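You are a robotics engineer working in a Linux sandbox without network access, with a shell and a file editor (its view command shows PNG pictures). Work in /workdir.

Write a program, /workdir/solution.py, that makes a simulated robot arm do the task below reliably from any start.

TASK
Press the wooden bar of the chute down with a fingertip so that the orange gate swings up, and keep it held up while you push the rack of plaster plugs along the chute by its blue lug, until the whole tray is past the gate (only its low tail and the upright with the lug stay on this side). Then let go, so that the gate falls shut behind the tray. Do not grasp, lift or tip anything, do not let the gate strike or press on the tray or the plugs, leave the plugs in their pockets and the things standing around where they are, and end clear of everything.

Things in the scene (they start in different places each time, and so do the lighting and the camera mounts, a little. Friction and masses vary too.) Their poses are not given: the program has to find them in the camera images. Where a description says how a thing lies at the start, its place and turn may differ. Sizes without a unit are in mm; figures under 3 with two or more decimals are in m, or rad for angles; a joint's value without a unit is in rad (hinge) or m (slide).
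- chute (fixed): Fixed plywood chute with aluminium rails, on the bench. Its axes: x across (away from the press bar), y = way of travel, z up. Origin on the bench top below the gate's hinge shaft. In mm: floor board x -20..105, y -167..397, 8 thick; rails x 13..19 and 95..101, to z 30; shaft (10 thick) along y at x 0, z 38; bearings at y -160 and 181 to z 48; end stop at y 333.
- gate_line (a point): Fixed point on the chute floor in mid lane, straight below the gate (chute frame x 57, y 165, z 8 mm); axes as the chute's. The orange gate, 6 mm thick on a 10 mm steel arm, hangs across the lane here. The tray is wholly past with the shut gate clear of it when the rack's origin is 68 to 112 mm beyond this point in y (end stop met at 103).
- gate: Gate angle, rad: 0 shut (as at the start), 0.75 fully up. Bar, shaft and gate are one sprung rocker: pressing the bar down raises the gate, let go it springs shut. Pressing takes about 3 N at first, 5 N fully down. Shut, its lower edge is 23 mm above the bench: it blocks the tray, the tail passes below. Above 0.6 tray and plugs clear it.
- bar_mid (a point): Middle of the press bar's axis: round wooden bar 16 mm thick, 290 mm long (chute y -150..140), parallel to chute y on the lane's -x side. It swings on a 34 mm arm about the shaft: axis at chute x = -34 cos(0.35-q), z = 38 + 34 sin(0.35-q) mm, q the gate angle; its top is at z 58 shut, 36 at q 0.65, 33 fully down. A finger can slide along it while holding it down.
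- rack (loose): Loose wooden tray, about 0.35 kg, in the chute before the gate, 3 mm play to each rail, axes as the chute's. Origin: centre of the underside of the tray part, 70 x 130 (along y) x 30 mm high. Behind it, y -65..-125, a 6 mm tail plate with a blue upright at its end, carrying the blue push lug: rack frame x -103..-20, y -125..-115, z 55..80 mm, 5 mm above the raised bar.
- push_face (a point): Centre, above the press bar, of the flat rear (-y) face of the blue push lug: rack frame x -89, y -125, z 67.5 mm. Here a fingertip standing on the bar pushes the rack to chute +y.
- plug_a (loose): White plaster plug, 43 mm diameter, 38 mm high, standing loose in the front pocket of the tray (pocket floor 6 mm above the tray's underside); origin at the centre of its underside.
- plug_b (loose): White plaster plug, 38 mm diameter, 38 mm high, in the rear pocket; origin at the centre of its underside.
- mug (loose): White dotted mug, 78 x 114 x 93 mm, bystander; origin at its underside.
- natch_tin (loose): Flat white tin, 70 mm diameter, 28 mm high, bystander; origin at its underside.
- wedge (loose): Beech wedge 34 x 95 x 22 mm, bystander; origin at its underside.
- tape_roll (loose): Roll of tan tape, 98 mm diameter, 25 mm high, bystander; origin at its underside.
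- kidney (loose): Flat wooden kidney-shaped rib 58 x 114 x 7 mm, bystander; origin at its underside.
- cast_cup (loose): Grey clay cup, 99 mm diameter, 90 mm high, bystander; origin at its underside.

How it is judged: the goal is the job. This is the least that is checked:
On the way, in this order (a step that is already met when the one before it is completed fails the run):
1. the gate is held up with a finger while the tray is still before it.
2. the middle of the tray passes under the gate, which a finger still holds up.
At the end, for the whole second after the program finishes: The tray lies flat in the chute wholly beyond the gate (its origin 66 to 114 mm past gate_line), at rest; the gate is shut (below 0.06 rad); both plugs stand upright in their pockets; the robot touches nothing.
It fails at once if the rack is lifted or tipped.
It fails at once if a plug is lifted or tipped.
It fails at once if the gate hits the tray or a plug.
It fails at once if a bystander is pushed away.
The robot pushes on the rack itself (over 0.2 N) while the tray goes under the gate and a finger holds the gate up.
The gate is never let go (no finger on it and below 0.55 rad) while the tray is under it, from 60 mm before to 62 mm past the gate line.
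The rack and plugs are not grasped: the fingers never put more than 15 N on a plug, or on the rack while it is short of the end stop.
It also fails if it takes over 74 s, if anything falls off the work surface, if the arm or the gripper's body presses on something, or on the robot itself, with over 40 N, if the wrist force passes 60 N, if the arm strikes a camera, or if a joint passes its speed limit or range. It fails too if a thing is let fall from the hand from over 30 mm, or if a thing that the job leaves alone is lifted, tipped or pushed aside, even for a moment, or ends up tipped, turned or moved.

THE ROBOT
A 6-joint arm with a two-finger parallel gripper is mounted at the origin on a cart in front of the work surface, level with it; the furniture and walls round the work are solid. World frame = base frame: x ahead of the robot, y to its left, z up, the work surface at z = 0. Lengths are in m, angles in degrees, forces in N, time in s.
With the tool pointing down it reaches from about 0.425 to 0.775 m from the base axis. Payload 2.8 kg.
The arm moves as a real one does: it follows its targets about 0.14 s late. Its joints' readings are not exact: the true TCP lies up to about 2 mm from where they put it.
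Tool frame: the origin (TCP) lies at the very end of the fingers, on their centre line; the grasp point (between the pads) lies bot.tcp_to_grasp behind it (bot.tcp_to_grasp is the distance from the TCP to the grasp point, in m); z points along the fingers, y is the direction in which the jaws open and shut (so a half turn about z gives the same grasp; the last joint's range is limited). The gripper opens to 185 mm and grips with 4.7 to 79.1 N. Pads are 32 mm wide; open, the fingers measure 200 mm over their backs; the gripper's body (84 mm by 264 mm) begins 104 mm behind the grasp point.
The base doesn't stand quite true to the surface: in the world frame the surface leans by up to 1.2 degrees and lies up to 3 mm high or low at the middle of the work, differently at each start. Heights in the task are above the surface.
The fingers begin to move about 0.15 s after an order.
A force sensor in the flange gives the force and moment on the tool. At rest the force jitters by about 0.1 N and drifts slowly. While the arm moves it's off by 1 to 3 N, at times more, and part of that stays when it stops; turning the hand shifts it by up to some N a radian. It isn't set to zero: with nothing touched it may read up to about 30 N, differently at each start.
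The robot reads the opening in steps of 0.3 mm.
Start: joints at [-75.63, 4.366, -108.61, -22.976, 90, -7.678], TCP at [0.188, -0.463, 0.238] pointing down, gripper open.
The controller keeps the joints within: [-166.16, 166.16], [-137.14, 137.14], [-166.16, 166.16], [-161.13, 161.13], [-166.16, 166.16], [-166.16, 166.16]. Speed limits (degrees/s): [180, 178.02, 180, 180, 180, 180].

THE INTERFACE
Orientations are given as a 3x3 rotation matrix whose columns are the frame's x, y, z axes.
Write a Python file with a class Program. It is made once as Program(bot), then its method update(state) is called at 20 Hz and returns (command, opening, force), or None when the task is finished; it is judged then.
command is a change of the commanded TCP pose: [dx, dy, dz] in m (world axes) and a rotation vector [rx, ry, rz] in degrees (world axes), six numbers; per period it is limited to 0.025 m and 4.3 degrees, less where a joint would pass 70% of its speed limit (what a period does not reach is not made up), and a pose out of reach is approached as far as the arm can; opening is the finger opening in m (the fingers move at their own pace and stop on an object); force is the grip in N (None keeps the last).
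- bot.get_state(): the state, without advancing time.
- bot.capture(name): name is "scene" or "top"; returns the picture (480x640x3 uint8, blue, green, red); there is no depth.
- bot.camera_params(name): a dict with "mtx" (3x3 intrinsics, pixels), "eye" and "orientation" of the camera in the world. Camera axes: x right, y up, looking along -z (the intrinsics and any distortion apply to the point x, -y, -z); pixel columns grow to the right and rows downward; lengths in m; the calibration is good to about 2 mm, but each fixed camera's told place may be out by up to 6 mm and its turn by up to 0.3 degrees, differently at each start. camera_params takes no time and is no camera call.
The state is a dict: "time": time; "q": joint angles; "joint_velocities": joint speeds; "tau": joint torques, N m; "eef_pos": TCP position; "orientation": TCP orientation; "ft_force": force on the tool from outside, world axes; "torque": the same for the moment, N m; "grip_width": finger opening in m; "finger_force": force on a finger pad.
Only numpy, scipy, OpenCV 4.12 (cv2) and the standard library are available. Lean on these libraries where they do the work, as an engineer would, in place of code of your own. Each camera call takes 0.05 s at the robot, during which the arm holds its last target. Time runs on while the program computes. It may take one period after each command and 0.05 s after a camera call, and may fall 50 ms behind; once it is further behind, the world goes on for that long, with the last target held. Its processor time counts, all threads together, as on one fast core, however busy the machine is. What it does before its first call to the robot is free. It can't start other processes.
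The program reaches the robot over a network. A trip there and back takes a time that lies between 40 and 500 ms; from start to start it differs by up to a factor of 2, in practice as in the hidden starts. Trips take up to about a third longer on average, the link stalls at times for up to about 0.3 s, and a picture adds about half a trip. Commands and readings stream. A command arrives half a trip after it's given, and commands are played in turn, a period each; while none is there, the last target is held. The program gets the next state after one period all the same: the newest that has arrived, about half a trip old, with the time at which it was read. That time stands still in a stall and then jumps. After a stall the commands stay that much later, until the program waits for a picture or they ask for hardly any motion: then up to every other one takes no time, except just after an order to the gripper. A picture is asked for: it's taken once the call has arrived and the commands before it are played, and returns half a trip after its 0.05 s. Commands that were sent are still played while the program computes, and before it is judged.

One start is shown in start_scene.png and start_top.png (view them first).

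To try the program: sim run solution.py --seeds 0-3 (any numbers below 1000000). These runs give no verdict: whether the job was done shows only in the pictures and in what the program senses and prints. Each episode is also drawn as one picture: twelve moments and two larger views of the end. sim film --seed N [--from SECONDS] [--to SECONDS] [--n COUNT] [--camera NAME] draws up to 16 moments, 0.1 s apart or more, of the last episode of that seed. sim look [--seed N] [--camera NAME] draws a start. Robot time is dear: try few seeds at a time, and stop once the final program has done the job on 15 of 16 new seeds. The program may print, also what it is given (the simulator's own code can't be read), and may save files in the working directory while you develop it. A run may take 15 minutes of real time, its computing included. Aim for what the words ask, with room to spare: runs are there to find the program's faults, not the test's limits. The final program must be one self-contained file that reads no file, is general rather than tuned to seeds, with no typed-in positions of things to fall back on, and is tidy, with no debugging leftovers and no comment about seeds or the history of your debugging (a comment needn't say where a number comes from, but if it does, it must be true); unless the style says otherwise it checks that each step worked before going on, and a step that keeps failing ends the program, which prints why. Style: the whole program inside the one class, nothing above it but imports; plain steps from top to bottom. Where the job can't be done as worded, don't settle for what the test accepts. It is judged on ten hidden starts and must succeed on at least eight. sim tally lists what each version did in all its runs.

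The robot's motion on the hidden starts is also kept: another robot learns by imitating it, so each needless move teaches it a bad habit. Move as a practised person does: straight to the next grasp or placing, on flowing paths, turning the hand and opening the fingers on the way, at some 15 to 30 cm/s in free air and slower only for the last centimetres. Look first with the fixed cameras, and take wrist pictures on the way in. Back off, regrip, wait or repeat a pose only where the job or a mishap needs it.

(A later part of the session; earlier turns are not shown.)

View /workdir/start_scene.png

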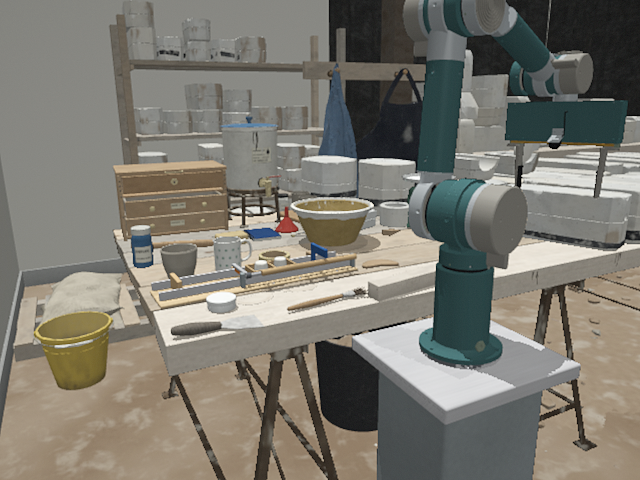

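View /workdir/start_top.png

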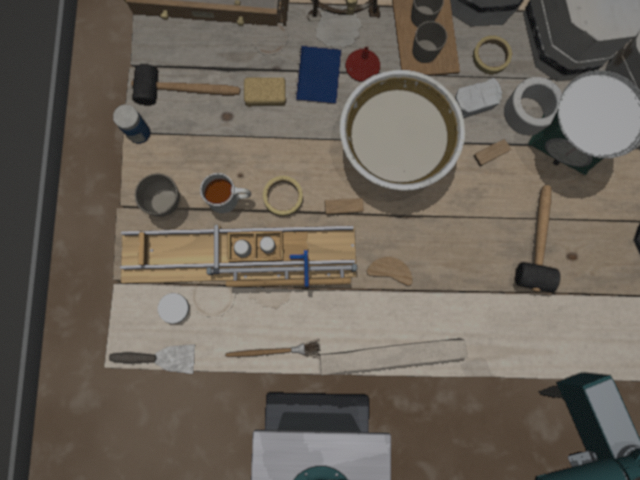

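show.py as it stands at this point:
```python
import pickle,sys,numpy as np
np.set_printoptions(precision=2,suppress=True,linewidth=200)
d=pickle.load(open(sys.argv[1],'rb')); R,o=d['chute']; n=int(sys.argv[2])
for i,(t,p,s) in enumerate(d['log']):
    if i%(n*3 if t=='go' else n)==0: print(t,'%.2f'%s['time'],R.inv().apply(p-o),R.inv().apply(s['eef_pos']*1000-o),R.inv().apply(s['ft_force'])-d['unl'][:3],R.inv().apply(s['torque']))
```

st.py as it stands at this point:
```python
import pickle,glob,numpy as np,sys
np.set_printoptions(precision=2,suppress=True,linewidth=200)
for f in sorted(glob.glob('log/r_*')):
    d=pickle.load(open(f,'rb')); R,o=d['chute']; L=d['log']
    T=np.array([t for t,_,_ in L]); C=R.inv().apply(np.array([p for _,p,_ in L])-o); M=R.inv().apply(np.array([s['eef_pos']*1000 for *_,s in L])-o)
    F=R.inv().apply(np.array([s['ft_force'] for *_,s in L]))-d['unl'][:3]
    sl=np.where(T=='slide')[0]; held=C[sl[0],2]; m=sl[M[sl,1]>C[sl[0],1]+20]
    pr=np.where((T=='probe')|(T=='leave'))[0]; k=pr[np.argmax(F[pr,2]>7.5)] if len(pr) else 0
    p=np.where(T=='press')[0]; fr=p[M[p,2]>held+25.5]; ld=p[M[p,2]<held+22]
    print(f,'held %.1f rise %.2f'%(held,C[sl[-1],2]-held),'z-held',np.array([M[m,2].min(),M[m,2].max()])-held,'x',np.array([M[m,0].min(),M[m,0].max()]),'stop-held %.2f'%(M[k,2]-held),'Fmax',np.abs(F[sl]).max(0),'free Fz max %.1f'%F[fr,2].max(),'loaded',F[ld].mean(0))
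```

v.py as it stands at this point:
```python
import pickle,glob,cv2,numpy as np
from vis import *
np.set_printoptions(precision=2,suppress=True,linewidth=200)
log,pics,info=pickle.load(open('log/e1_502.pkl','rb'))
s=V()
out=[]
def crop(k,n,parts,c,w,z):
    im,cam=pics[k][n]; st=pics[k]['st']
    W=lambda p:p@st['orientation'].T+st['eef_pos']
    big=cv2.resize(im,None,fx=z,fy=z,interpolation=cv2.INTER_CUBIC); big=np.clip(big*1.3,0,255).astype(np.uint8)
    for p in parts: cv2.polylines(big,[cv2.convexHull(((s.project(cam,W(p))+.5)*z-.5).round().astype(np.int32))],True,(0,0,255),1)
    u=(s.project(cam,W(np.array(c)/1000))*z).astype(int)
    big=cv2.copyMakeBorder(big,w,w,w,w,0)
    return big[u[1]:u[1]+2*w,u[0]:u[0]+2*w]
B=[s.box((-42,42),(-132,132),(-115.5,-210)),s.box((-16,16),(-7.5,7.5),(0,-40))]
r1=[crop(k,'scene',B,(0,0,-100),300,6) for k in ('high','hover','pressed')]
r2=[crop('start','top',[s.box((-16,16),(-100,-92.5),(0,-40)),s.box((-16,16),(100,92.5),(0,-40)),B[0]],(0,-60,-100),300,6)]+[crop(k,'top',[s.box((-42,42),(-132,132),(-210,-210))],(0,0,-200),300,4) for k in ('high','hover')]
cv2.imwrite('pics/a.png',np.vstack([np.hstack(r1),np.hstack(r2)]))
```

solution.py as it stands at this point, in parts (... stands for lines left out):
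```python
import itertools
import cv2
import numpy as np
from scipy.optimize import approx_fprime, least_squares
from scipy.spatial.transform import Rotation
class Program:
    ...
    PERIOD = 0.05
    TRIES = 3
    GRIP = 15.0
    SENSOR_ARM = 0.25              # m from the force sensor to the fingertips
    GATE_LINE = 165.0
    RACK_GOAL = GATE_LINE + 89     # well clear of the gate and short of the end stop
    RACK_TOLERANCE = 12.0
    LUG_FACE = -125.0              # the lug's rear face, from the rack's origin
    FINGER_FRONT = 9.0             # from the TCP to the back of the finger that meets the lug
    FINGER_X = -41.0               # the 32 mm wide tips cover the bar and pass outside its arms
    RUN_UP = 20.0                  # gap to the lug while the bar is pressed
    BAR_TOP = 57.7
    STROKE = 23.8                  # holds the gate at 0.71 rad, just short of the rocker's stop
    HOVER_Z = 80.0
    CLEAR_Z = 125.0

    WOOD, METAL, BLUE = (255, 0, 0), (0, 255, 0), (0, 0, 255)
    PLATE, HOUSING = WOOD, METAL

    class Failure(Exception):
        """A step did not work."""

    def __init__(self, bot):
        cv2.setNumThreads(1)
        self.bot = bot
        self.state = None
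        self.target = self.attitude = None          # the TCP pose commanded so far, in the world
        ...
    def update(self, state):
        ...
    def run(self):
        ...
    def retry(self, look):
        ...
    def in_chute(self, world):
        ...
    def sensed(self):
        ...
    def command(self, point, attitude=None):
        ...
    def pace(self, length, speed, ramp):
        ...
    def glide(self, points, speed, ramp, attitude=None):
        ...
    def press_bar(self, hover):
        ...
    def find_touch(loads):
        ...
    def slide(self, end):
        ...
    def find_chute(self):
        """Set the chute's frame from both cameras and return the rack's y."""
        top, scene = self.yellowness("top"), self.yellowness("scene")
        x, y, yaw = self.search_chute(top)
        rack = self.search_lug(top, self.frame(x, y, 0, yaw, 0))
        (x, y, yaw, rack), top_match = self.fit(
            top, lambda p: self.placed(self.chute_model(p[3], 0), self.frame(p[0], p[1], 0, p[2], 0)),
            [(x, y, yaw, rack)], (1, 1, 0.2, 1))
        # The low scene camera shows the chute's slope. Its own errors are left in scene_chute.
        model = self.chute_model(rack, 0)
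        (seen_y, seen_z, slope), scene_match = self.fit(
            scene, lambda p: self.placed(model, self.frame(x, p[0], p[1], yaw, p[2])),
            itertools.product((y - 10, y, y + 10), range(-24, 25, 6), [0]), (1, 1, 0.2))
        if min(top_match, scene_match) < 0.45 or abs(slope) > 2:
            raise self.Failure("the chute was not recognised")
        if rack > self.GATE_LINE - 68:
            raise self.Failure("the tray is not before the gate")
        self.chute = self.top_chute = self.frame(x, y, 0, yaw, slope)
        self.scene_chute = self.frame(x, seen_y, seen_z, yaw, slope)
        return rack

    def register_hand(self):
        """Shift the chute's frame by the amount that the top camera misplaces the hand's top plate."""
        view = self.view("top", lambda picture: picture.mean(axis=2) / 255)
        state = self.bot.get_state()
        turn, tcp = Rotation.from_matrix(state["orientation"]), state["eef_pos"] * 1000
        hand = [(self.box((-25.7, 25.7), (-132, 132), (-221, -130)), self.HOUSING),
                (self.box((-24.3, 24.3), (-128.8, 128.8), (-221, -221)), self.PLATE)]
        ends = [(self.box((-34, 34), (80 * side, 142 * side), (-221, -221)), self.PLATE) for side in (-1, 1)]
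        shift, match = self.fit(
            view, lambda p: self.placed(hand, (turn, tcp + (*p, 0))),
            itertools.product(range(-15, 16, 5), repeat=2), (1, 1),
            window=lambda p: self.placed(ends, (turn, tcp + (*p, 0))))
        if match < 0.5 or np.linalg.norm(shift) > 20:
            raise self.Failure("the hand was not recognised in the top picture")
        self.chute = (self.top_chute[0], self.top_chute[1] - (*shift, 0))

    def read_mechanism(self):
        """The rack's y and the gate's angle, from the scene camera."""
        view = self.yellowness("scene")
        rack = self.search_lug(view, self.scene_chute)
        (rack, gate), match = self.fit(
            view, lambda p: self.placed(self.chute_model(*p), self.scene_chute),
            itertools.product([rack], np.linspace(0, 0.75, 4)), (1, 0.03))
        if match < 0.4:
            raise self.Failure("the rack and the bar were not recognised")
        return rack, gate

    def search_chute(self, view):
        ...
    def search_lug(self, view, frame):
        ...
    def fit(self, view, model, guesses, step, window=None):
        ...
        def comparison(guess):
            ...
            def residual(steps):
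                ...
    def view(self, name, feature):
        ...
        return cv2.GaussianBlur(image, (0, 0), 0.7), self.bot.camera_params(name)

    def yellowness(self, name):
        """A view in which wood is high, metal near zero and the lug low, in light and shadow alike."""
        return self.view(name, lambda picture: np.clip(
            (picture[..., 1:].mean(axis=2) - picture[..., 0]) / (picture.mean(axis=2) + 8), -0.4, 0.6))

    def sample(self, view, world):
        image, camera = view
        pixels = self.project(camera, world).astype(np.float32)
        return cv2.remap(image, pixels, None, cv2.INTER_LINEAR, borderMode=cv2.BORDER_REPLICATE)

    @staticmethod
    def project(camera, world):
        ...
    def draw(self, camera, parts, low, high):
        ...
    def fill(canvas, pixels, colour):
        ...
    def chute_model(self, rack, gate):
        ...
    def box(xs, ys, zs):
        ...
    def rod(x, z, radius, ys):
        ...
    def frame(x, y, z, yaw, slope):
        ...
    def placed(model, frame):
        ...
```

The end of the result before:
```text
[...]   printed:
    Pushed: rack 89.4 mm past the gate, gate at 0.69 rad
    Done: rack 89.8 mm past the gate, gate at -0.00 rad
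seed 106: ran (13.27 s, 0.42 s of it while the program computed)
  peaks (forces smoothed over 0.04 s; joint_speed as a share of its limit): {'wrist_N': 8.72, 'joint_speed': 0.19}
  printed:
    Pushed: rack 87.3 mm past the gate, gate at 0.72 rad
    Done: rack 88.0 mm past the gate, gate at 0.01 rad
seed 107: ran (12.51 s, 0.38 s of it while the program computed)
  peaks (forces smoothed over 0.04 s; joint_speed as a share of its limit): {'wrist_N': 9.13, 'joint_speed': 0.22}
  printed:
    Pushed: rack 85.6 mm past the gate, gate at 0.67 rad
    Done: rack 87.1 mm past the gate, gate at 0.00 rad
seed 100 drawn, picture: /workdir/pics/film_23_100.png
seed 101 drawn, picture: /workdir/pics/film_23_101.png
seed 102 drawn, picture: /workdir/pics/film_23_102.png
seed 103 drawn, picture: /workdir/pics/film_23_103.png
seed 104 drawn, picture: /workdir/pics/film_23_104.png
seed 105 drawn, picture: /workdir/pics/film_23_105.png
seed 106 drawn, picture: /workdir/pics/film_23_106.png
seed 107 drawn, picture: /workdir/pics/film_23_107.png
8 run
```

```bash
cd /workdir; sim film --seed 102 --from 6.5 --to 13.5 --n 12 --camera top; sim film --seed 107 --from 5 --to 12 --n 12 --camera scene; python3 - <<'E'
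import cv2,numpy as np
t=[]
for k in range(100,108):
    im=cv2.imread(f'pics/film_23_{k}.png'); t.append(np.hstack([cv2.resize(im[815:1015,90:420],None,fx=1.5,fy=1.5,interpolation=cv2.INTER_CUBIC),cv2.resize(im[850:983,730:950],(495,300),interpolation=cv2.INTER_CUBIC)]))
cv2.imwrite('pics/a.png',np.vstack([np.hstack(t[i:i+2]) for i in range(0,8,2)]))
E
ls -t pics | head -4
```

View /workdir/pics/a.png

```text
picture: /workdir/pics/part_0_102.png
picture: /workdir/pics/part_1_107.png
a.png
part_1_107.png
part_0_102.png
film_23_107.png
```

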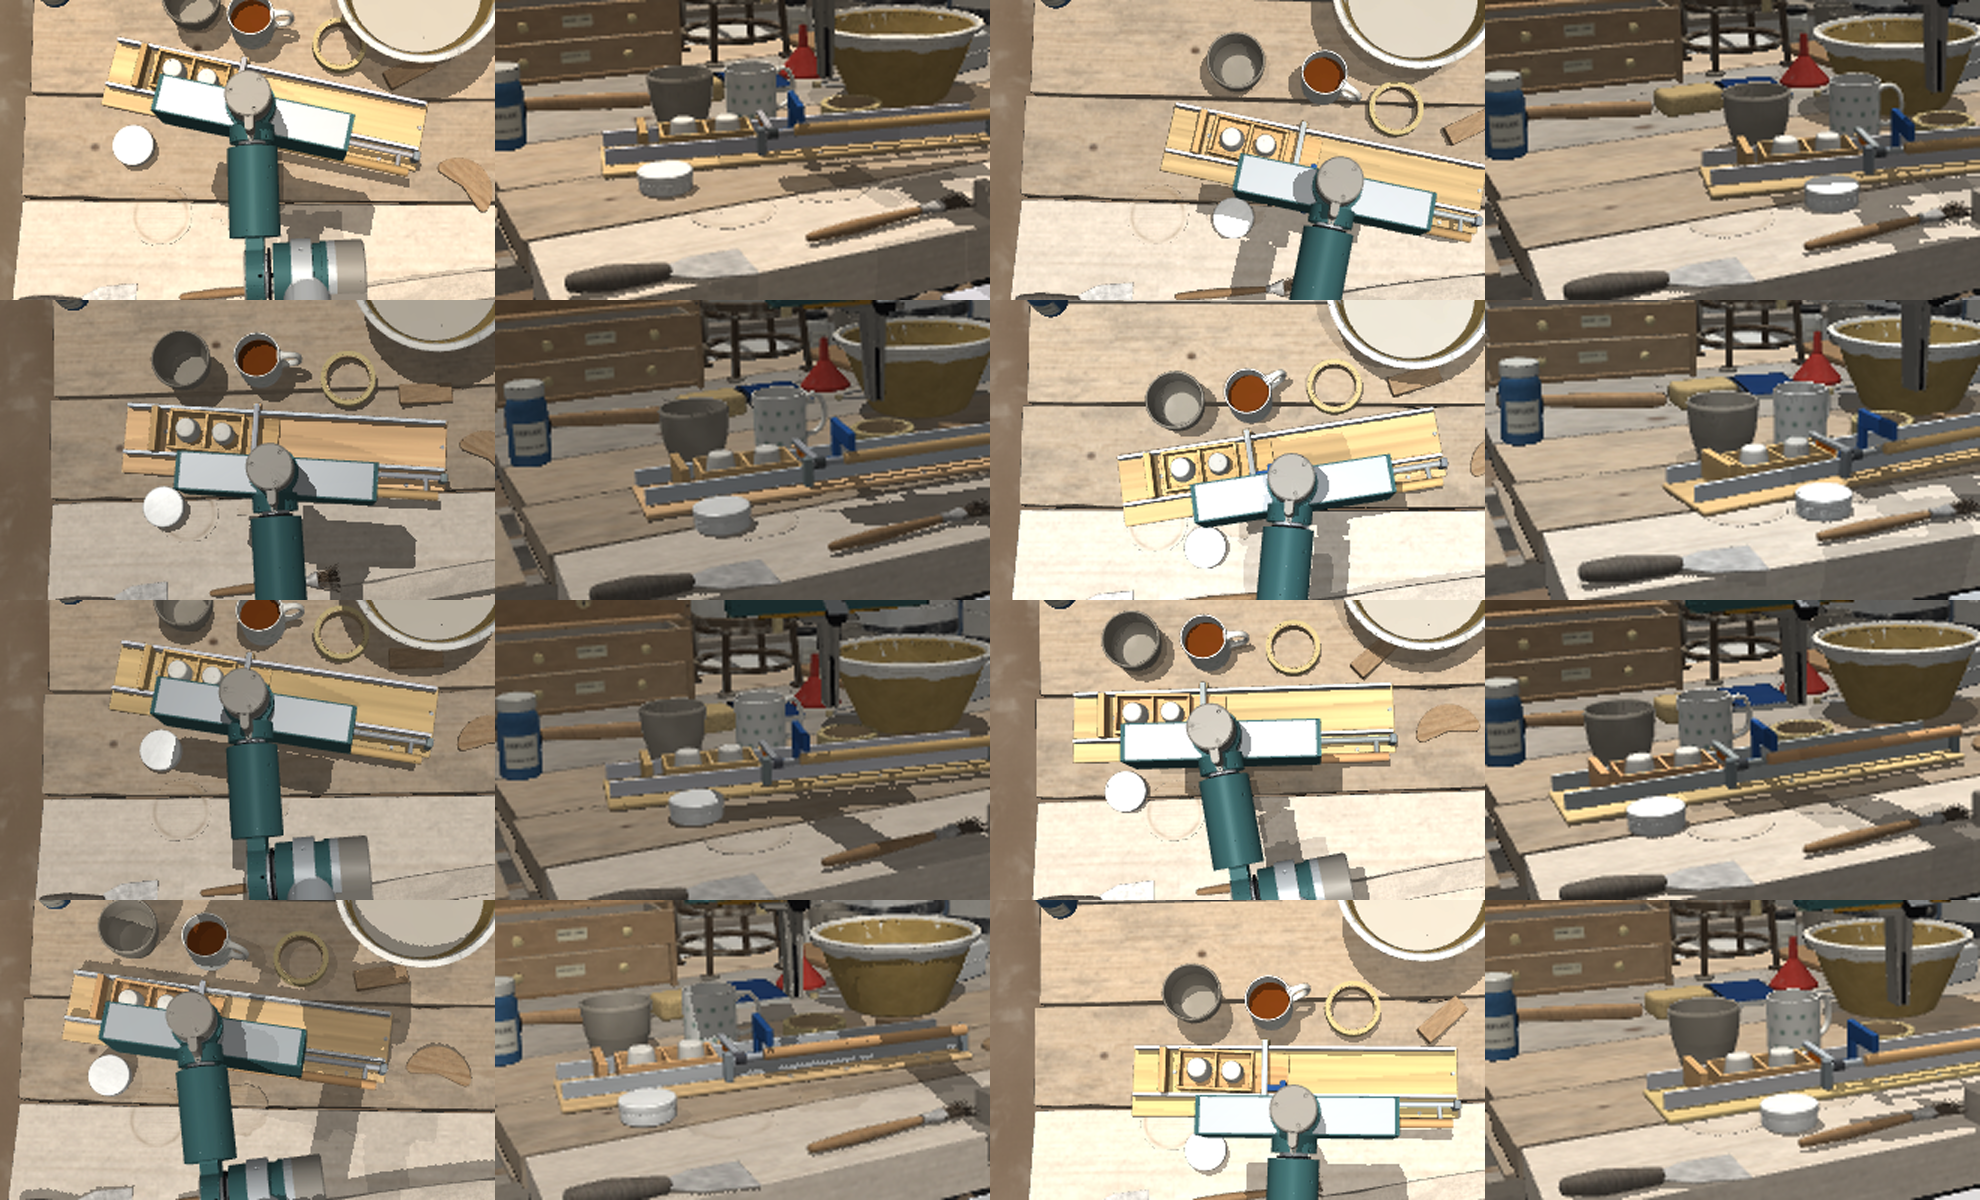

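View /workdir/pics/part_0_102.png

View /workdir/pics/part_1_107.png

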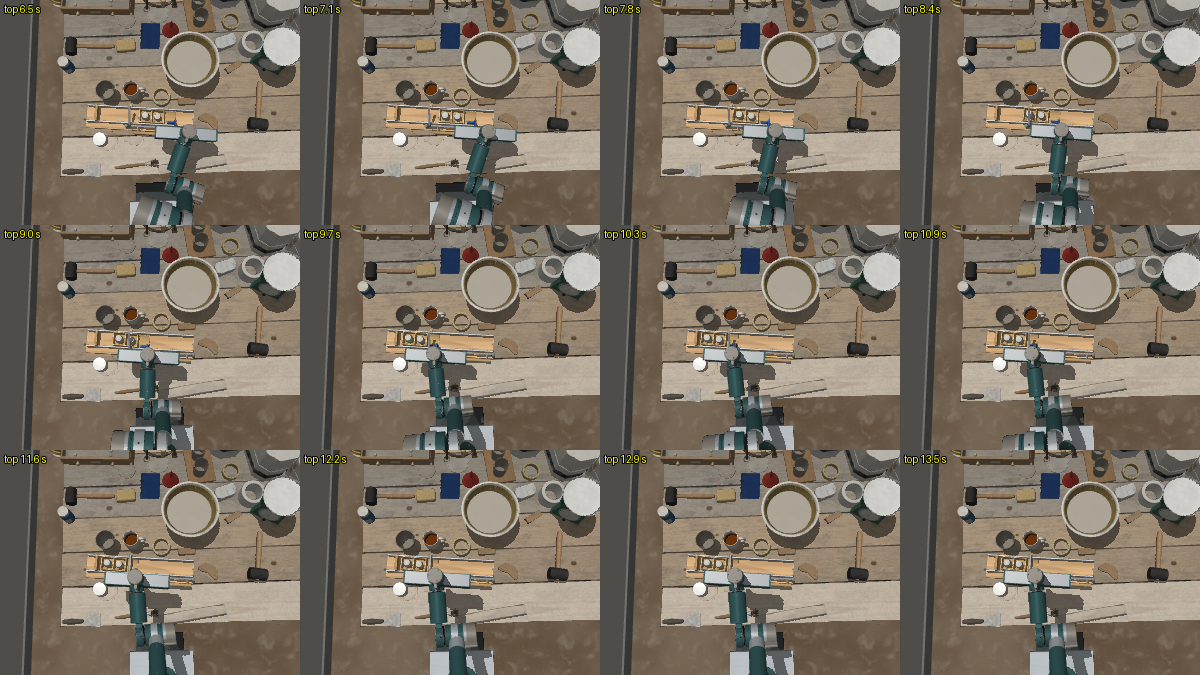

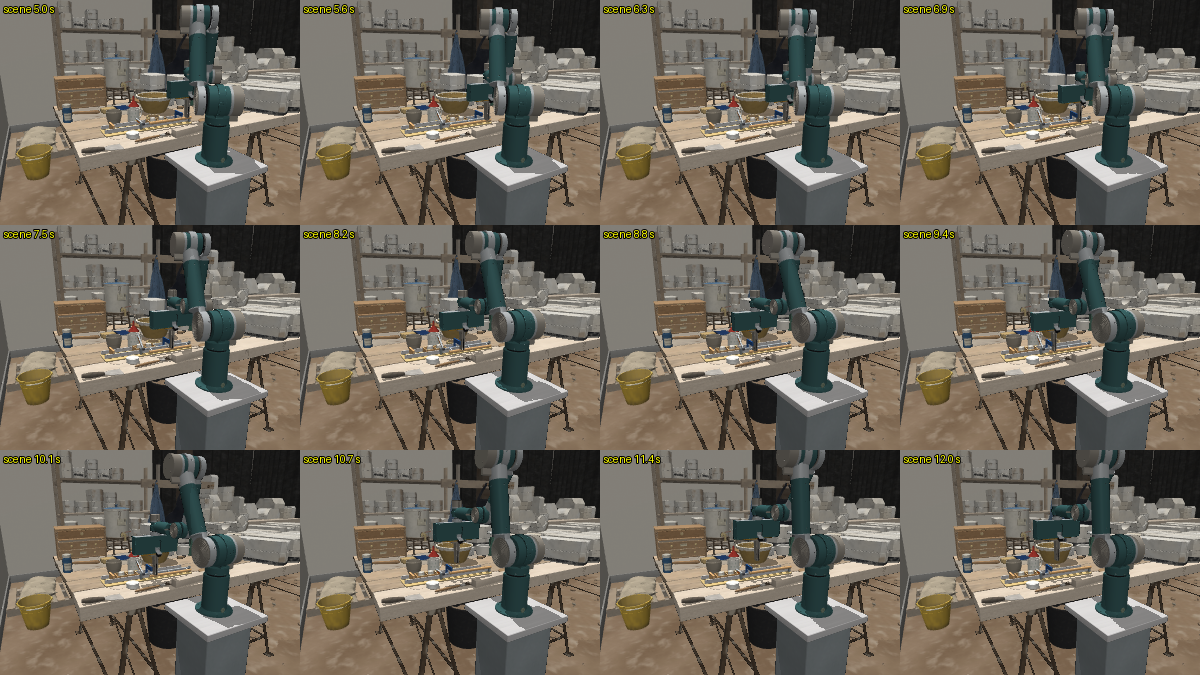

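```bash
cd /workdir; mkdir -p old; mv log/r_* old/; python3 mkdev.py; sim run dev.py --seeds 102-102; python3 show.py log/r_* 2 | grep -v ^go; sim run solution.py --seeds 108-115
```

```text
seed 102: ran (13.61 s, 0.35 s of it while the program computed)
  peaks (forces smoothed over 0.04 s; joint_speed as a share of its limit): {'wrist_N': 10.65, 'joint_speed': 0.19}
  printed:
    fit [524.11  -8.95  -5.13  53.01] 0.77
    fit [-14.56 -10.05   0.8 ] 0.77
    fit [6.72 0.52] 0.7
    held True [ -40.99999396 -100.9931195    32.44571967]
    fit [251.47   0.68] 0.76
    Pushed: rack 86.5 mm past the gate, gate at 0.68 rad
    fit [252.54  -0.  ] 0.74
    Done: rack 87.5 mm past the gate, gate at -0.00 rad
seed 102 drawn, picture: /workdir/pics/film_24_102.png
1 run
press 4.11 [ -37.74 -100.44   79.98] [ -33.57 -100.73   82.46] [ 0.   -0.35  0.  ] [-0.02 -0.02 -0.02]
press 4.23 [ -39.4  -100.72   79.48] [ -33.72 -100.62   81.89] [ 0.36  0.13 -0.12] [-0.01 -0.02 -0.04]
press 4.35 [ -40.22 -100.86   77.08] [ -33.95 -100.53   81.36] [ 0.59 -0.11  0.34] [-0.01 -0.03 -0.04]
press 4.43 [ -40.62 -100.93   74.28] [ -34.06 -100.48   81.12] [ 0.75 -0.58  0.08] [-0.01 -0.02 -0.03]
press 4.57 [ -40.81 -100.96   71.48] [ -34.44 -100.36   80.8 ] [0.86 0.1  0.5 ] [-0.02 -0.07 -0.03]
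press 4.67 [ -40.91 -100.98   68.68] [-37.28 -99.57  78.96] [ 0.5  -0.27 -1.1 ] [-0.02 -0.01 -0.02]
press 4.74 [ -40.95 -100.99   65.88] [-39.11 -99.1   78.21] [ 0.54  0.23 -0.26] [-0.    0.01 -0.03]
press 4.86 [ -40.98 -100.99   63.08] [-39.68 -99.74  78.29] [ 0.86  0.19 -0.47] [-0.02 -0.01 -0.04]
press 4.95 [ -40.99 -100.99   60.28] [ -39.31 -100.54   78.1 ] [ 0.45 -0.33  0.34] [-0.02 -0.02 -0.02]
press 5.05 [ -40.99 -100.99   57.48] [ -39.82 -101.     75.16] [ 0.38 -0.05 -0.57] [-0.01 -0.01 -0.02]
press 5.13 [ -41.   -100.99   54.68] [ -40.34 -101.2    72.13] [0.02 0.43 0.34] [-0.01 -0.02 -0.02]
press 5.26 [ -41.   -100.99   51.88] [ -40.68 -101.38   68.08] [ 0.69  0.01 -0.74] [-0.01 -0.02 -0.02]
press 5.37 [ -41.   -100.99   49.08] [ -40.76 -101.45   64.89] [ 0.78  0.24 -0.39] [-0.03 -0.03 -0.04]
press 5.47 [ -41.   -100.99   46.28] [ -40.79 -101.48   62.04] [ 0.15  0.13 -0.27] [-0.01 -0.02 -0.03]
press 5.52 [ -41.   -100.99   43.48] [ -40.81 -101.5    60.62] [ 0.23  0.08 -0.12] [-0.02 -0.01 -0.02]
press 5.65 [ -41.   -100.99   40.68] [ -40.83 -101.55   56.87] [ 0.27 -0.31  0.34] [-0.03 -0.02 -0.02]
press 5.77 [ -41.   -100.99   37.88] [ -41.23 -101.53   53.49] [-5.73  0.17  5.61] [-0.07  1.45 -0.03]
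press 5.86 [ -41.   -100.99   35.08] [ -41.25 -101.55   50.94] [-5.64  0.48  5.56] [ 0.01  1.31 -0.02]
press 5.97 [ -41.   -100.99   33.03] [ -41.22 -101.59   47.91] [-4.61 -0.16  4.55] [ 0.03  1.23 -0.04]
slide 6.06 [ -41.   -100.98   32.45] [ -41.21 -101.63   45.34] [-4.15  0.45  4.4 ] [ 0.04  1.16 -0.03]
slide 6.17 [ -41.   -100.75   32.45] [ -41.1  -101.69   42.33] [-4.36  0.05  4.52] [ 0.1   1.12 -0.03]
slide 6.27 [-41.   -99.81  32.45] [ -41.02 -101.75   39.54] [-4.57  0.52  4.31] [ 0.14  1.12 -0.03]
slide 6.36 [-41.   -97.58  32.45] [ -41.01 -101.78   36.98] [-4.23  0.52  3.92] [ 0.2   1.06 -0.02]
slide 6.44 [-41.   -93.63  32.45] [ -40.97 -101.78   34.95] [-3.23  0.54  4.13] [ 0.16  0.87 -0.02]
slide 6.57 [-41.   -87.84  32.45] [ -40.85 -101.79   33.38] [-2.64  0.14  4.26] [ 0.18  0.68 -0.03]
slide 6.67 [-41.   -80.52  32.45] [ -40.83 -101.79   33.29] [-3.    0.61  3.99] [ 0.21  0.72 -0.03]
slide 6.75 [-41.   -72.19  32.45] [ -40.85 -101.77   33.31] [-3.16 -0.14  4.14] [ 0.18  0.61 -0.02]
slide 6.85 [-41.   -63.42  32.45] [ -40.56 -101.01   33.49] [-1.29 -4.35  3.82] [-1.05  0.31 -0.06]
slide 6.97 [-41.   -54.58  32.45] [-40.2  -97.31  33.49] [ 0.5  -5.25  4.98] [-1.23 -0.08 -0.07]
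slide 7.07 [-41.   -45.74  32.45] [-40.43 -91.79  33.02] [ 0.51 -5.01  3.6 ] [-1.26 -0.14 -0.07]
slide 7.15 [-41.   -36.91  32.45] [-40.65 -86.32  32.59] [ 0.37 -4.91  4.57] [-1.23 -0.14 -0.08]
slide 7.27 [-41.   -28.07  32.45] [-41.08 -79.16  32.  ] [-1.29 -9.    6.02] [-2.1  0.2 -0.1]
slide 7.33 [-41.   -19.23  32.45] [-41.2  -74.88  31.88] [-0.72 -7.86  5.09] [-1.73  0.13 -0.09]
slide 7.47 [-41.   -10.39  32.45] [-41.29 -62.81  31.83] [-0.1  -7.96  4.97] [-1.68  0.13 -0.09]
slide 7.57 [-41.    -1.55  32.45] [-41.32 -53.97  31.81] [-1.24 -7.4   5.06] [-1.67  0.13 -0.08]
slide 7.67 [-41.     7.29  32.45] [-41.34 -45.13  31.79] [ 0.17 -7.24  4.82] [-1.68  0.13 -0.08]
slide 7.70 [-41.    16.13  32.45] [-41.34 -42.18  31.78] [-0.7  -7.62  3.95] [-1.67  0.12 -0.09]
slide 7.87 [-41.    24.97  32.45] [-41.4  -27.45  31.74] [ 0.01 -7.19  5.22] [-1.69  0.07 -0.09]
slide 7.97 [-41.    33.81  32.45] [-41.64 -18.59  31.64] [-0.24 -6.74  5.46] [-1.69  0.08 -0.1 ]
slide 8.04 [-41.    42.65  32.45] [-41.94 -11.95  31.55] [-0.24 -8.17  4.19] [-1.71  0.05 -0.09]
slide 8.10 [-41.    51.49  32.45] [-42.23  -6.78  31.48] [-0.61 -7.64  4.19] [-1.71  0.02 -0.09]
slide 8.27 [-41.    60.33  32.45] [-43.19   7.62  31.37] [ 1.76 -8.98  4.96] [-1.94 -0.39 -0.14]
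slide 8.35 [-41.    69.17  32.45] [-43.25  15.08  31.6 ] [ 0.58 -7.37  3.75] [-1.6  -0.17 -0.1 ]
slide 8.47 [-41.    78.01  32.45] [-43.28  25.47  31.89] [ 0.09 -6.52  2.83] [-1.51 -0.01 -0.1 ]
slide 8.57 [-41.    86.84  32.45] [-43.16  34.33  32.29] [-0.43 -6.81  2.08] [-1.47  0.03 -0.1 ]
slide 8.66 [-41.    95.45  32.45] [-42.97  42.45  32.76] [-0.19 -5.84  2.89] [-1.45  0.05 -0.09]
slide 8.73 [-41.   103.35  32.45] [-42.8   49.09  33.14] [-0.19 -6.9   3.75] [-1.45  0.06 -0.1 ]
slide 8.88 [-41.   109.96  32.45] [-42.76  61.57  33.2 ] [-0.65 -6.2   3.49] [-1.51  0.06 -0.09]
slide 8.97 [-41.   114.84  32.45] [-42.77  70.36  33.17] [-0.76 -6.74  3.72] [-1.53  0.09 -0.09]
slide 9.06 [-41.   117.9   32.45] [-42.78  77.7   33.15] [-0.25 -7.08  4.33] [-1.51  0.1  -0.09]
slide 9.17 [-41.   119.42  32.45] [-42.79  87.18  33.12] [-0.42 -6.77  4.03] [-1.52  0.1  -0.09]
slide 9.27 [-41.   119.93  32.45] [-42.81  95.58  33.1 ] [-1.13 -6.82  3.82] [-1.5   0.12 -0.1 ]
slide 9.36 [-41.   120.    32.45] [-42.82 102.55  33.08] [-0.74 -6.96  3.62] [-1.47  0.11 -0.1 ]
after 10.07 [-41.   119.83  32.45] [-42.85 118.49  33.04] [-0.89 -6.17  4.25] [-1.54  0.15 -0.09]
after 10.18 [-41.   118.7   32.47] [-42.85 118.49  33.04] [-0.78 -6.23  4.28] [-1.55  0.14 -0.09]
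after 10.23 [-41.   115.45  32.84] [-42.85 118.49  33.04] [-0.99 -6.03  4.3 ] [-1.54  0.14 -0.09]
after 10.38 [-41.   110.19  36.17] [-42.85 118.49  33.04] [-1.   -6.35  4.46] [-1.53  0.13 -0.1 ]
after 10.47 [-41.   106.53  45.06] [-42.85 118.48  33.04] [-1.01 -6.04  4.32] [-1.54  0.15 -0.09]
after 10.57 [-41.   104.45  57.23] [-42.85 118.49  33.04] [-0.86 -6.55  4.13] [-1.54  0.13 -0.09]
after 10.70 [-41.   103.08  71.06] [-42.85 118.48  33.04] [-0.96 -6.05  4.14] [-1.54  0.14 -0.1 ]
after 10.79 [-41.   102.07  85.25] [-42.76 118.31  33.02] [-3.03  0.94  3.57] [ 0.24  0.81 -0.02]
after 10.86 [-41.   101.31  98.5 ] [-42.72 117.16  33.27] [0.14 4.81 2.88] [1.04 0.01 0.02]
after 11.00 [-41.   100.73 109.63] [-43.44 109.97  40.7 ] [1.3  2.01 0.49] [ 0.33 -0.24 -0.02]
after 11.10 [-41.   100.34 117.67] [-44.86 106.07  50.77] [-0.08  0.13 -0.62] [-0.03 -0.03 -0.03]
after 11.20 [-41.   100.12 122.4 ] [-44.82 104.09  63.79] [ 0.37  0.91 -1.01] [-0.03 -0.02 -0.03]
after 11.30 [-41.   100.03 124.46] [-44.32 102.96  78.03] [-0.44  0.4  -0.38] [-0.02 -0.03 -0.04]
after 11.40 [-41.   100.   124.97] [-43.96 102.16  91.79] [ 0.48  0.63 -1.18] [-0.02 -0.02 -0.03]
seed 108: ran (13.47 s, 0.38 s of it while the program computed)
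  peaks (forces smoothed over 0.04 s; joint_speed as a share of its limit): {'wrist_N': 8.16, 'joint_speed': 0.2}
  printed:
    Pushed: rack 86.6 mm past the gate, gate at 0.73 rad
    Done: rack 87.2 mm past the gate, gate at 0.02 rad
seed 109: ran (13.32 s, 0.48 s of it while the program computed)
  peaks (forces smoothed over 0.04 s; joint_speed as a share of its limit): {'wrist_N': 8.88, 'joint_speed': 0.19}
  printed:
    Pushed: rack 85.4 mm past the gate, gate at 0.70 rad
    Done: rack 86.6 mm past the gate, gate at 0.02 rad
seed 110: ran (13.72 s, 0.36 s of it while the program computed)
  peaks (forces smoothed over 0.04 s; joint_speed as a share of its limit): {'wrist_N': 16.35, 'joint_speed': 0.2}
  printed:
    Pushed: rack 86.7 mm past the gate, gate at 0.73 rad
    Done: rack 86.8 mm past the gate, gate at 0.02 rad
seed 111: ran (6.78 s, 0.42 s of it while the program computed)
  peaks (forces smoothed over 0.04 s; joint_speed as a share of its limit): {'wrist_N': 1.37, 'joint_speed': 0.18}
  printed:
    Looking again: the hand was not recognised in the top picture
    Looking again: the hand was not recognised in the top picture
    Stopped: the hand was not recognised in the top picture
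seed 112: ran (14.12 s, 0.33 s of it while the program computed)
  peaks (forces smoothed over 0.04 s; joint_speed as a share of its limit): {'wrist_N': 9.1, 'joint_speed': 0.22}
  printed:
    Pushed: rack 89.2 mm past the gate, gate at 0.74 rad
    Done: rack 90.1 mm past the gate, gate at 0.03 rad
seed 113: ran (12.7 s, 0.31 s of it while the program computed)
  peaks (forces smoothed over 0.04 s; joint_speed as a share of its limit): {'wrist_N': 15.59, 'joint_speed': 0.21}
  printed:
    Pushed: rack 85.8 mm past the gate, gate at 0.78 rad
    Done: rack 86.6 mm past the gate, gate at 0.01 rad
seed 114: ran (12.92 s, 0.42 s of it while the program computed)
  peaks (forces smoothed over 0.04 s; joint_speed as a share of its limit): {'wrist_N': 6.72, 'joint_speed': 0.18}
  printed:
    Pushed: rack 88.8 mm past the gate, gate at 0.64 rad
    Done: rack 90.5 mm past the gate, gate at 0.01 rad
seed 115: ran (12.72 s, 0.28 s of it while the program computed)
  peaks (forces smoothed over 0.04 s; joint_speed as a share of its limit): {'wrist_N': 15.11, 'joint_speed': 0.18}
  printed:
    Pushed: rack 88.8 mm past the gate, gate at 0.73 rad
    Done: rack 88.3 mm past the gate, gate at -0.00 rad
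seed 108 drawn, picture: /workdir/pics/film_32_108.png
seed 109 drawn, picture: /workdir/pics/film_32_109.png
seed 110 drawn, picture: /workdir/pics/film_32_110.png
seed 111 drawn, picture: /workdir/pics/film_32_111.png
seed 112 drawn, picture: /workdir/pics/film_32_112.png
seed 113 drawn, picture: /workdir/pics/film_32_113.png
seed 114 drawn, picture: /workdir/pics/film_32_114.png
seed 115 drawn, picture: /workdir/pics/film_32_115.png
8 run
```

```bash
cd /workdir; mv log/r_* old/; python3 mkdev.py p; sim run dev.py --seeds 111,114; ls log; python3 st.py 2>&1 | tail -3
```

```text
seed 111: ran (6.87 s, 0.57 s of it while the program computed)
  peaks (forces smoothed over 0.04 s; joint_speed as a share of its limit): {'wrist_N': 1.34, 'joint_speed': 0.18}
  printed:
    fit [ 519.87 -116.64    3.77   39.65] 0.77
    fit [-115.23    5.62   -0.44] 0.77
    fit [ 2.43 -9.7 ] 0.46
    Looking again: the hand was not recognised in the top picture
    fit [ 1.72 -8.86] 0.46
    Looking again: the hand was not recognised in the top picture
    fit [ 1.73 -8.84] 0.46
    Stopped: the hand was not recognised in the top picture
seed 114: ran (16.87 s, 0.61 s of it while the program computed)
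  peaks (forces smoothed over 0.04 s; joint_speed as a share of its limit): {'wrist_N': 18.64, 'joint_speed': 0.18}
  printed:
    fit [571.64 -83.69   5.18  61.73] 0.73
    fit [-69.2   -0.56  -0.44] 0.68
    fit [-6.46 -7.78] 0.9
    held True [-41.00000927 -92.27216561  34.11224522]
    fit [253.85   0.66] 0.69
    Pushed: rack 88.8 mm past the gate, gate at 0.66 rad
    fit [255.51   0.  ] 0.68
    Done: rack 90.5 mm past the gate, gate at 0.00 rad
seed 111 drawn, picture: /workdir/pics/film_34_111.png
seed 114 drawn, picture: /workdir/pics/film_34_114.png
2 run
e1_502.pkl
r_519_-116.pkl
r_571_-83.pkl
    F=R.inv().apply(np.array([s['ft_force'] for *_,s in L]))-d['unl'][:3]
                                                             ~~~~~~~~^^^^
TypeError: 'NoneType' object is not subscriptable
```

```bash
cd /workdir; mv log/r_519* old/; python3 st.py; python3 show.py log/r_571* 3 | grep -v ^go; cat > v.py <<'E'
import pickle,glob,cv2,numpy as np
from solution import *
P=Program(None); t=[]
for f in sorted(glob.glob('old/r_*')+glob.glob('log/r_*')):
    d=pickle.load(open(f,'rb')); n,im,cam,st=d['pics'][2]
    u=P.project(cam,st['eef_pos']*1000+(0,0,221)).astype(int)
    t.append(cv2.resize(im[u[1]-45:u[1]+45,u[0]-100:u[0]+100],None,fx=3,fy=3,interpolation=cv2.INTER_CUBIC)); cv2.putText(t[-1],f,(5,20),0,.6,(0,0,255))
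cv2.imwrite('pics/a.png',np.vstack([np.hstack(t[i:i+3]) for i in range(0,9,3)]))
E
python3 v.py
```

View /workdir/pics/a.png

```text
log/r_571_-83.pkl held 34.1 rise 0.00 z-held [-1.39  0.74] x [-41.82 -40.95] stop-held -2.15 Fmax [4.96 7.51 6.32] free Fz max 0.5 loaded [-4.57 -0.4   4.75]
press 4.08 [-43.45 -94.73  79.94] [ -47.63 -100.4    81.91] [-0.2   0.19  0.01] [-0.08  0.02 -0.08]
press 4.23 [-41.84 -93.12  77.04] [ -47.93 -100.25   81.23] [-0.27  0.2  -0.15] [-0.07  0.02 -0.09]
press 4.39 [-41.29 -92.56  72.84] [-47.46 -98.29  80.21] [-0.25 -0.85 -0.21] [-0.06  0.01 -0.06]
press 4.53 [-41.1  -92.37  68.64] [-45.17 -94.58  79.08] [-0.11 -0.3   0.04] [-0.05 -0.   -0.07]
press 4.63 [-41.03 -92.31  64.44] [-43.51 -93.13  77.62] [ 0.12 -0.56  0.21] [-0.06 -0.01 -0.07]
press 4.83 [-41.01 -92.28  60.24] [-41.57 -92.93  73.92] [-0.42 -0.76 -0.04] [-0.07  0.01 -0.08]
press 4.98 [-41.   -92.28  56.04] [-39.79 -93.67  71.16] [-0.31 -0.78  0.1 ] [-0.06  0.01 -0.07]
press 5.13 [-41.   -92.27  51.84] [-39.23 -93.87  67.39] [-0.65 -0.82 -0.1 ] [-0.06 -0.01 -0.06]
press 5.28 [-41.   -92.27  47.64] [-40.33 -93.17  62.34] [-1.09 -0.04 -0.03] [-0.07  0.02 -0.09]
press 5.42 [-41.   -92.27  43.44] [-40.6  -92.97  58.24] [-0.86  0.03 -0.4 ] [-0.07 -0.01 -0.08]
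press 5.58 [-41.   -92.27  39.24] [-40.85 -93.17  54.18] [-4.83  0.25  4.66] [-0.1   1.05 -0.09]
press 5.74 [-41.   -92.27  35.39] [-40.93 -93.09  49.32] [-3.95 -0.93  4.72] [-0.13  1.   -0.07]
slide 5.83 [-41.   -92.26  34.11] [-40.98 -93.04  46.64] [-4.62 -0.95  4.37] [-0.18  0.95 -0.09]
slide 6.03 [-41.   -91.69  34.11] [-41.01 -92.98  40.97] [-4.37 -1.01  4.93] [-0.19  0.95 -0.09]
slide 6.18 [-41.   -88.86  34.11] [-40.98 -92.98  37.04] [-4.03 -1.37  4.01] [-0.38  0.73 -0.09]
slide 6.32 [-41.   -82.23  34.11] [-40.86 -93.    35.25] [-1.97 -0.95  3.93] [-0.31  0.41 -0.1 ]
slide 6.49 [-41.   -71.79  34.11] [-40.85 -92.88  35.13] [-1.6  -4.55  4.17] [-1.02  0.26 -0.12]
slide 6.62 [-41.   -59.09  34.11] [-40.81 -91.15  34.79] [-0.25 -5.45  4.08] [-1.15 -0.16 -0.12]
slide 6.79 [-41.   -45.84  34.11] [-41.38 -84.09  33.19] [-1.14 -6.75  6.32] [-1.6  -0.03 -0.14]
slide 6.90 [-41.   -32.57  34.11] [-41.35 -77.31  33.18] [-0.37 -5.85  5.52] [-1.36 -0.08 -0.13]
slide 7.08 [-41.   -19.3   34.11] [-41.48 -62.66  33.11] [-1.21 -6.33  6.01] [-1.47  0.02 -0.14]
slide 7.22 [-41.    -6.04  34.11] [-41.52 -50.89  33.05] [-1.41 -6.65  5.43] [-1.45  0.   -0.13]
slide 7.39 [-41.     7.23  34.11] [-41.57 -35.3   32.97] [-0.81 -5.26  4.51] [-1.42  0.02 -0.12]
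slide 7.52 [-41.    20.5   34.11] [-41.61 -24.17  32.92] [-1.06 -6.46  4.34] [-1.37  0.01 -0.14]
slide 7.69 [-41.    33.76  34.11] [-41.68  -8.6   32.84] [-1.57 -5.99  4.94] [-1.35 -0.   -0.14]
slide 7.83 [-41.    47.03  34.11] [-41.74   4.    32.78] [-0.48 -6.54  4.06] [-1.29  0.   -0.13]
slide 7.99 [-41.    60.3   34.11] [-41.82  18.09  32.72] [-1.11 -5.94  2.99] [-1.26 -0.   -0.12]
slide 8.12 [-41.    73.57  34.11] [-41.67  29.35  33.27] [-1.35 -4.88  4.14] [-1.21  0.05 -0.12]
slide 8.29 [-41.    86.82  34.11] [-41.2   45.06  34.3 ] [-1.16 -5.05  2.03] [-1.19 -0.01 -0.14]
slide 8.44 [-41.    99.52  34.11] [-41.02  58.42  34.66] [-0.1  -4.6   3.79] [-1.16 -0.   -0.12]
slide 8.57 [-41.   109.96  34.11] [-40.97  69.5   34.77] [ 0.46 -5.28  2.52] [-1.19 -0.   -0.13]
slide 8.73 [-41.   116.59  34.11] [-40.95  84.24  34.82] [-0.45 -5.07  3.34] [-1.18 -0.   -0.13]
slide 8.88 [-41.   119.42  34.11] [-40.95  96.35  34.83] [-0.21 -5.29  3.33] [-1.14 -0.02 -0.1 ]
slide 9.03 [-41.   119.99  34.11] [-40.95 107.86  34.85] [-0.71 -4.9   3.53] [-1.11 -0.02 -0.1 ]
probe 9.70 [-41.   119.    34.11] [-40.94 119.43  34.87] [-0.39 -4.88  3.06] [-1.24  0.01 -0.14]
probe 9.87 [-41.   117.5   34.11] [-40.93 119.51  34.88] [-0.38 -4.37  3.05] [-1.17  0.03 -0.13]
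probe 10.00 [-41.   116.    34.11] [-40.93 119.58  34.88] [-0.44 -4.44  3.1 ] [-1.18  0.03 -0.13]
probe 10.14 [-41.   115.    34.11] [-40.93 119.58  34.88] [-0.56 -4.09  3.06] [-1.16  0.04 -0.13]
probe 10.30 [-41.   115.    34.11] [-40.93 119.46  34.87] [-0.43 -0.55  3.42] [-0.16  0.07 -0.1 ]
probe 10.44 [-41.   115.    34.11] [-40.9  118.74  34.86] [-0.76  2.79  2.75] [ 0.88 -0.07 -0.03]
probe 10.57 [-41.   115.    34.11] [-40.92 116.85  34.85] [-1.46  3.39  3.88] [ 0.9  -0.1  -0.03]
probe 10.77 [-41.   115.    33.87] [-40.95 115.57  34.84] [-1.45  3.43  3.77] [ 0.91 -0.11 -0.03]
probe 10.92 [-41.   115.    33.63] [-40.96 115.23  34.84] [-0.69  4.05  3.87] [ 0.9  -0.09 -0.04]
probe 11.04 [-41.   115.    33.39] [-40.99 114.87  34.84] [-0.33  3.57  3.96] [ 0.89 -0.15 -0.04]
probe 11.21 [-41.   115.    33.15] [-41.02 114.67  34.84] [-0.02  3.64  3.77] [ 0.88 -0.16 -0.04]
probe 11.35 [-41.   115.    32.91] [-40.93 114.41  34.93] [-1.66  3.59  3.82] [ 0.73  0.36 -0.06]
probe 11.52 [-41.   115.    32.67] [-40.71 114.17  35.13] [-2.98  1.97  3.39] [ 0.45  0.65 -0.07]
probe 11.65 [-41.   115.    32.43] [-40.37 113.91  35.39] [-3.05  1.54  3.51] [ 0.43  0.68 -0.06]
probe 11.82 [-41.   115.    32.19] [-40.32 113.89  34.72] [-1.53  0.68  3.95] [ 0.42  0.3  -0.05]
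probe 11.97 [-41.   115.    31.95] [-40.31 113.89  34.17] [0.16 0.86 4.59] [ 0.35 -0.1  -0.06]
probe 12.11 [-41.   115.    31.71] [-40.29 113.89  33.84] [1.26 0.99 4.82] [ 0.32 -0.38 -0.07]
probe 12.27 [-41.   115.    31.47] [-40.28 113.89  33.54] [2.15 1.39 4.92] [ 0.3  -0.58 -0.07]
probe 12.40 [-41.   115.    31.23] [-40.26 113.88  33.3 ] [2.36 1.73 4.96] [ 0.27 -0.7  -0.07]
probe 12.56 [-41.   115.    30.99] [-40.25 113.89  33.05] [2.89 1.05 4.82] [ 0.25 -0.96 -0.05]
probe 12.71 [-41.   115.    30.75] [-40.22 113.88  32.87] [2.84 1.34 4.95] [ 0.26 -0.99 -0.05]
probe 12.84 [-41.   115.    30.51] [-40.19 113.88  32.68] [2.93 1.2  5.22] [ 0.25 -1.   -0.07]
probe 13.02 [-41.   115.    30.27] [-40.15 113.88  32.44] [3.21 1.48 5.66] [ 0.28 -1.   -0.07]
probe 13.17 [-41.   115.    30.03] [-40.12 113.88  32.23] [3.31 1.48 5.58] [ 0.28 -1.01 -0.07]
probe 13.31 [-41.   115.    29.79] [-40.07 113.87  32.05] [2.19 1.76 6.41] [ 0.32 -0.85 -0.06]
leave 13.45 [-41.   114.97  29.64] [-40.02 113.87  31.96] [0.52 2.07 9.08] [ 0.39 -0.41 -0.06]
leave 13.62 [-41.   113.87  30.23] [-39.97 113.87  31.86] [-1.29  2.44 12.24] [ 0.47  0.09 -0.07]
leave 13.73 [-41.   109.59  34.22] [-39.94 113.87  31.79] [-2.83  2.64 14.46] [ 0.53  0.44 -0.06]
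leave 13.90 [-41.   105.73  46.56] [-39.91 113.87  31.73] [-3.83  2.91 15.96] [ 0.58  0.74 -0.07]
leave 14.05 [-41.   103.52  65.23] [-39.91 113.82  31.72] [-4.17  4.72 16.61] [ 1.    0.85 -0.06]
leave 14.21 [-41.   102.04  86.04] [-41.37 112.31  32.31] [2.49 2.81 3.33] [ 0.68 -0.8  -0.03]
leave 14.36 [-41.   100.99 104.82] [-45.47 107.75  39.83] [0.26 0.74 0.2 ] [ 0.26 -0.17 -0.07]
leave 14.52 [-41.   100.34 117.81] [-45.42 104.21  58.44] [-0.86 -0.19 -1.25] [-0.07 -0.03 -0.07]
leave 14.67 [-41.   100.06 123.73] [-44.93 102.46  79.02] [-0.55  0.12 -0.52] [-0.1  -0.04 -0.08]
leave 14.81 [-41.   100.   124.97] [-44.4  101.32  97.34] [-0.65 -0.26 -0.33] [-0.07 -0.   -0.07]
```

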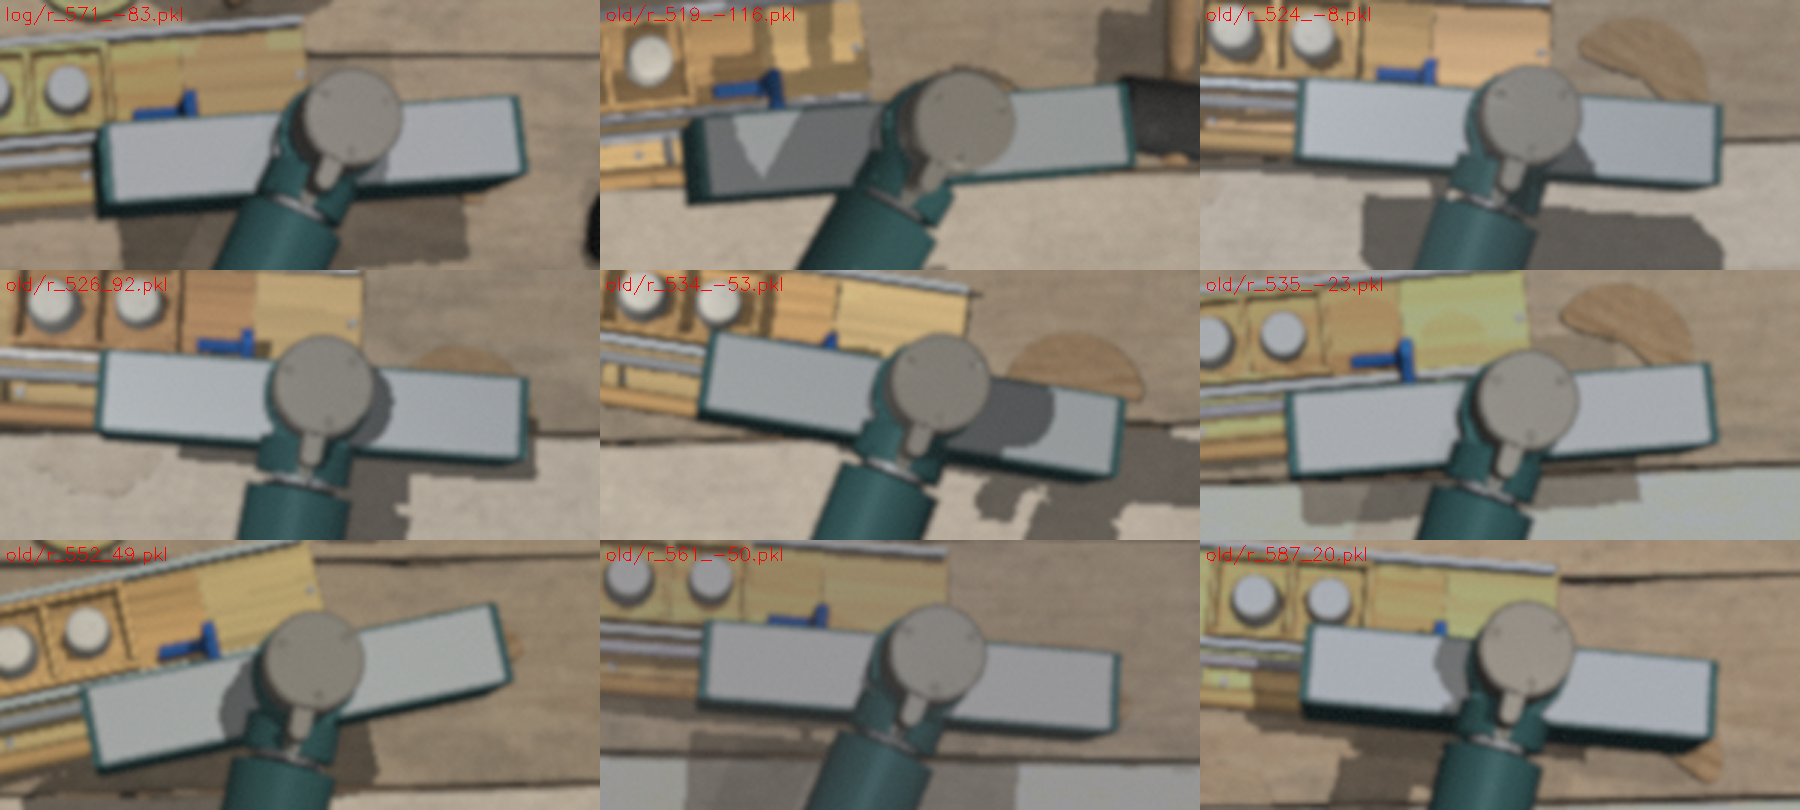

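```bash
cd /workdir; cp solution.py prev.py; python3 - <<'E'
s=open('solution.py').read()
def rep(a,b):
    global s
    assert s.count(a)==1,a
    s=s.replace(a,b)
rep("""view = self.view("top", lambda picture: picture.mean(axis=2) / 255)""","""view = self.view("top", self.TEAL)""")
rep("""self.yellowness("top"), self.yellowness("scene")""","""self.view("top", self.YELLOW), self.view("scene", self.YELLOW)""")
rep("""view = self.yellowness("scene")""","""view = self.view("scene", self.YELLOW)""")
a=s.index("    def view("); b=s.index("    def sample(")
s=s[:a]+'''    def view(self, name, tint):
        """A camera and its picture as the strength of one tint, which is alike in light and shadow."""
        picture = self.bot.capture(name).astype(np.float32)
        image = np.clip(picture @ np.float32(tint) / (picture.mean(axis=2) + 8), -0.4, 0.6)
        return cv2.GaussianBlur(image, (0, 0), 0.7), self.bot.camera_params(name)

'''+s[b:]
rep("""    PLATE, HOUSING = WOOD, METAL
""","""    PLATE, HOUSING = WOOD, METAL
    YELLOW = (-1, 0.5, 0.5)        # weights of blue, green and red: wood high, metal near zero, the lug low
    TEAL = (0.5, 0.5, -1)          # the hand's housing high, its top plate near zero, wood low
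""")
rep("STROKE = 23.8                  # holds the gate at 0.71","STROKE = 24.0                  # holds the gate at 0.72")
rep("misplaces the hand's top plate","misplaces the hand")
open('solution.py','w').write(s)
E
cat > off2.py <<'E'
import pickle,glob,numpy as np,solution,prev
np.set_printoptions(precision=2,suppress=True,linewidth=200)
class Bot:
    def capture(b,n): return b.d[n][0]
    def camera_params(b,n):
        c=dict(b.d[n][1]); c['eye']=c['eye']+b.e; return c
    def get_state(b): return b.st
b=Bot()
for f in sorted(glob.glob('old/r_*')+glob.glob('log/r_*')):
    d=pickle.load(open(f,'rb')); n,im,cam,b.st=d['pics'][2]; b.d={n:(im,cam)}; o=[]
    for M,e in ((prev,(0,0,0)),(solution,(0,0,0)),(solution,(.007,.007,0)),(solution,(-.007,-.007,0))):
        P=M.Program(b); P.top_chute=d['seen']; b.e=np.array(e); g=P.fit
        def fit(*a,**k):
            r=g(*a,**k); o.append(np.r_[r[0]-b.e[:2]*1000,r[1]]); return r
        P.fit=fit
        try: P.register_hand()
        except P.Failure: pass
    print(f[4:],*o)
E
OMP_NUM_THREADS=1 python3 off2.py
```

```text
r_571_-83.pkl [-6.46 -7.78  0.9 ] [-4.63 -8.93  0.6 ] [-4.74 -9.01  0.61] [-4.67 -8.95  0.61]
r_519_-116.pkl [ 2.43 -9.7   0.46] [  1.1  -10.07   0.47] [  1.41 -10.08   0.56] [  0.98 -10.02   0.58]
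r_524_-8.pkl [6.72 0.52 0.7 ] [ 6.21 -0.6   0.62] [ 6.14 -0.64  0.68] [ 6.24 -0.55  0.65]
r_526_92.pkl [ 4.58 -1.96  0.73] [ 3.46 -2.69  0.73] [ 3.38 -2.89  0.71] [ 3.44 -2.69  0.71]
r_534_-53.pkl [ 4.91 -2.85  0.69] [ 4.86 -3.69  0.74] [ 4.84 -3.62  0.73] [ 4.8  -3.69  0.74]
r_535_-23.pkl [-5.17 -0.35  0.82] [-3.68 -0.84  0.68] [-3.63 -0.84  0.61] [-3.57 -0.93  0.65]
r_552_49.pkl [-3.35  4.    0.79] [-2.15  4.1   0.76] [-2.01  4.2   0.76] [-2.    4.09  0.79]
r_561_-50.pkl [ 1.61 -4.85  0.9 ] [ 2.79 -5.69  0.68] [ 2.79 -5.56  0.68] [ 2.7  -5.64  0.69]
r_587_20.pkl [-1.54 -1.27  0.87] [-0.27 -1.83  0.82] [-0.29 -1.98  0.84] [-0.57 -1.82  0.82]
```

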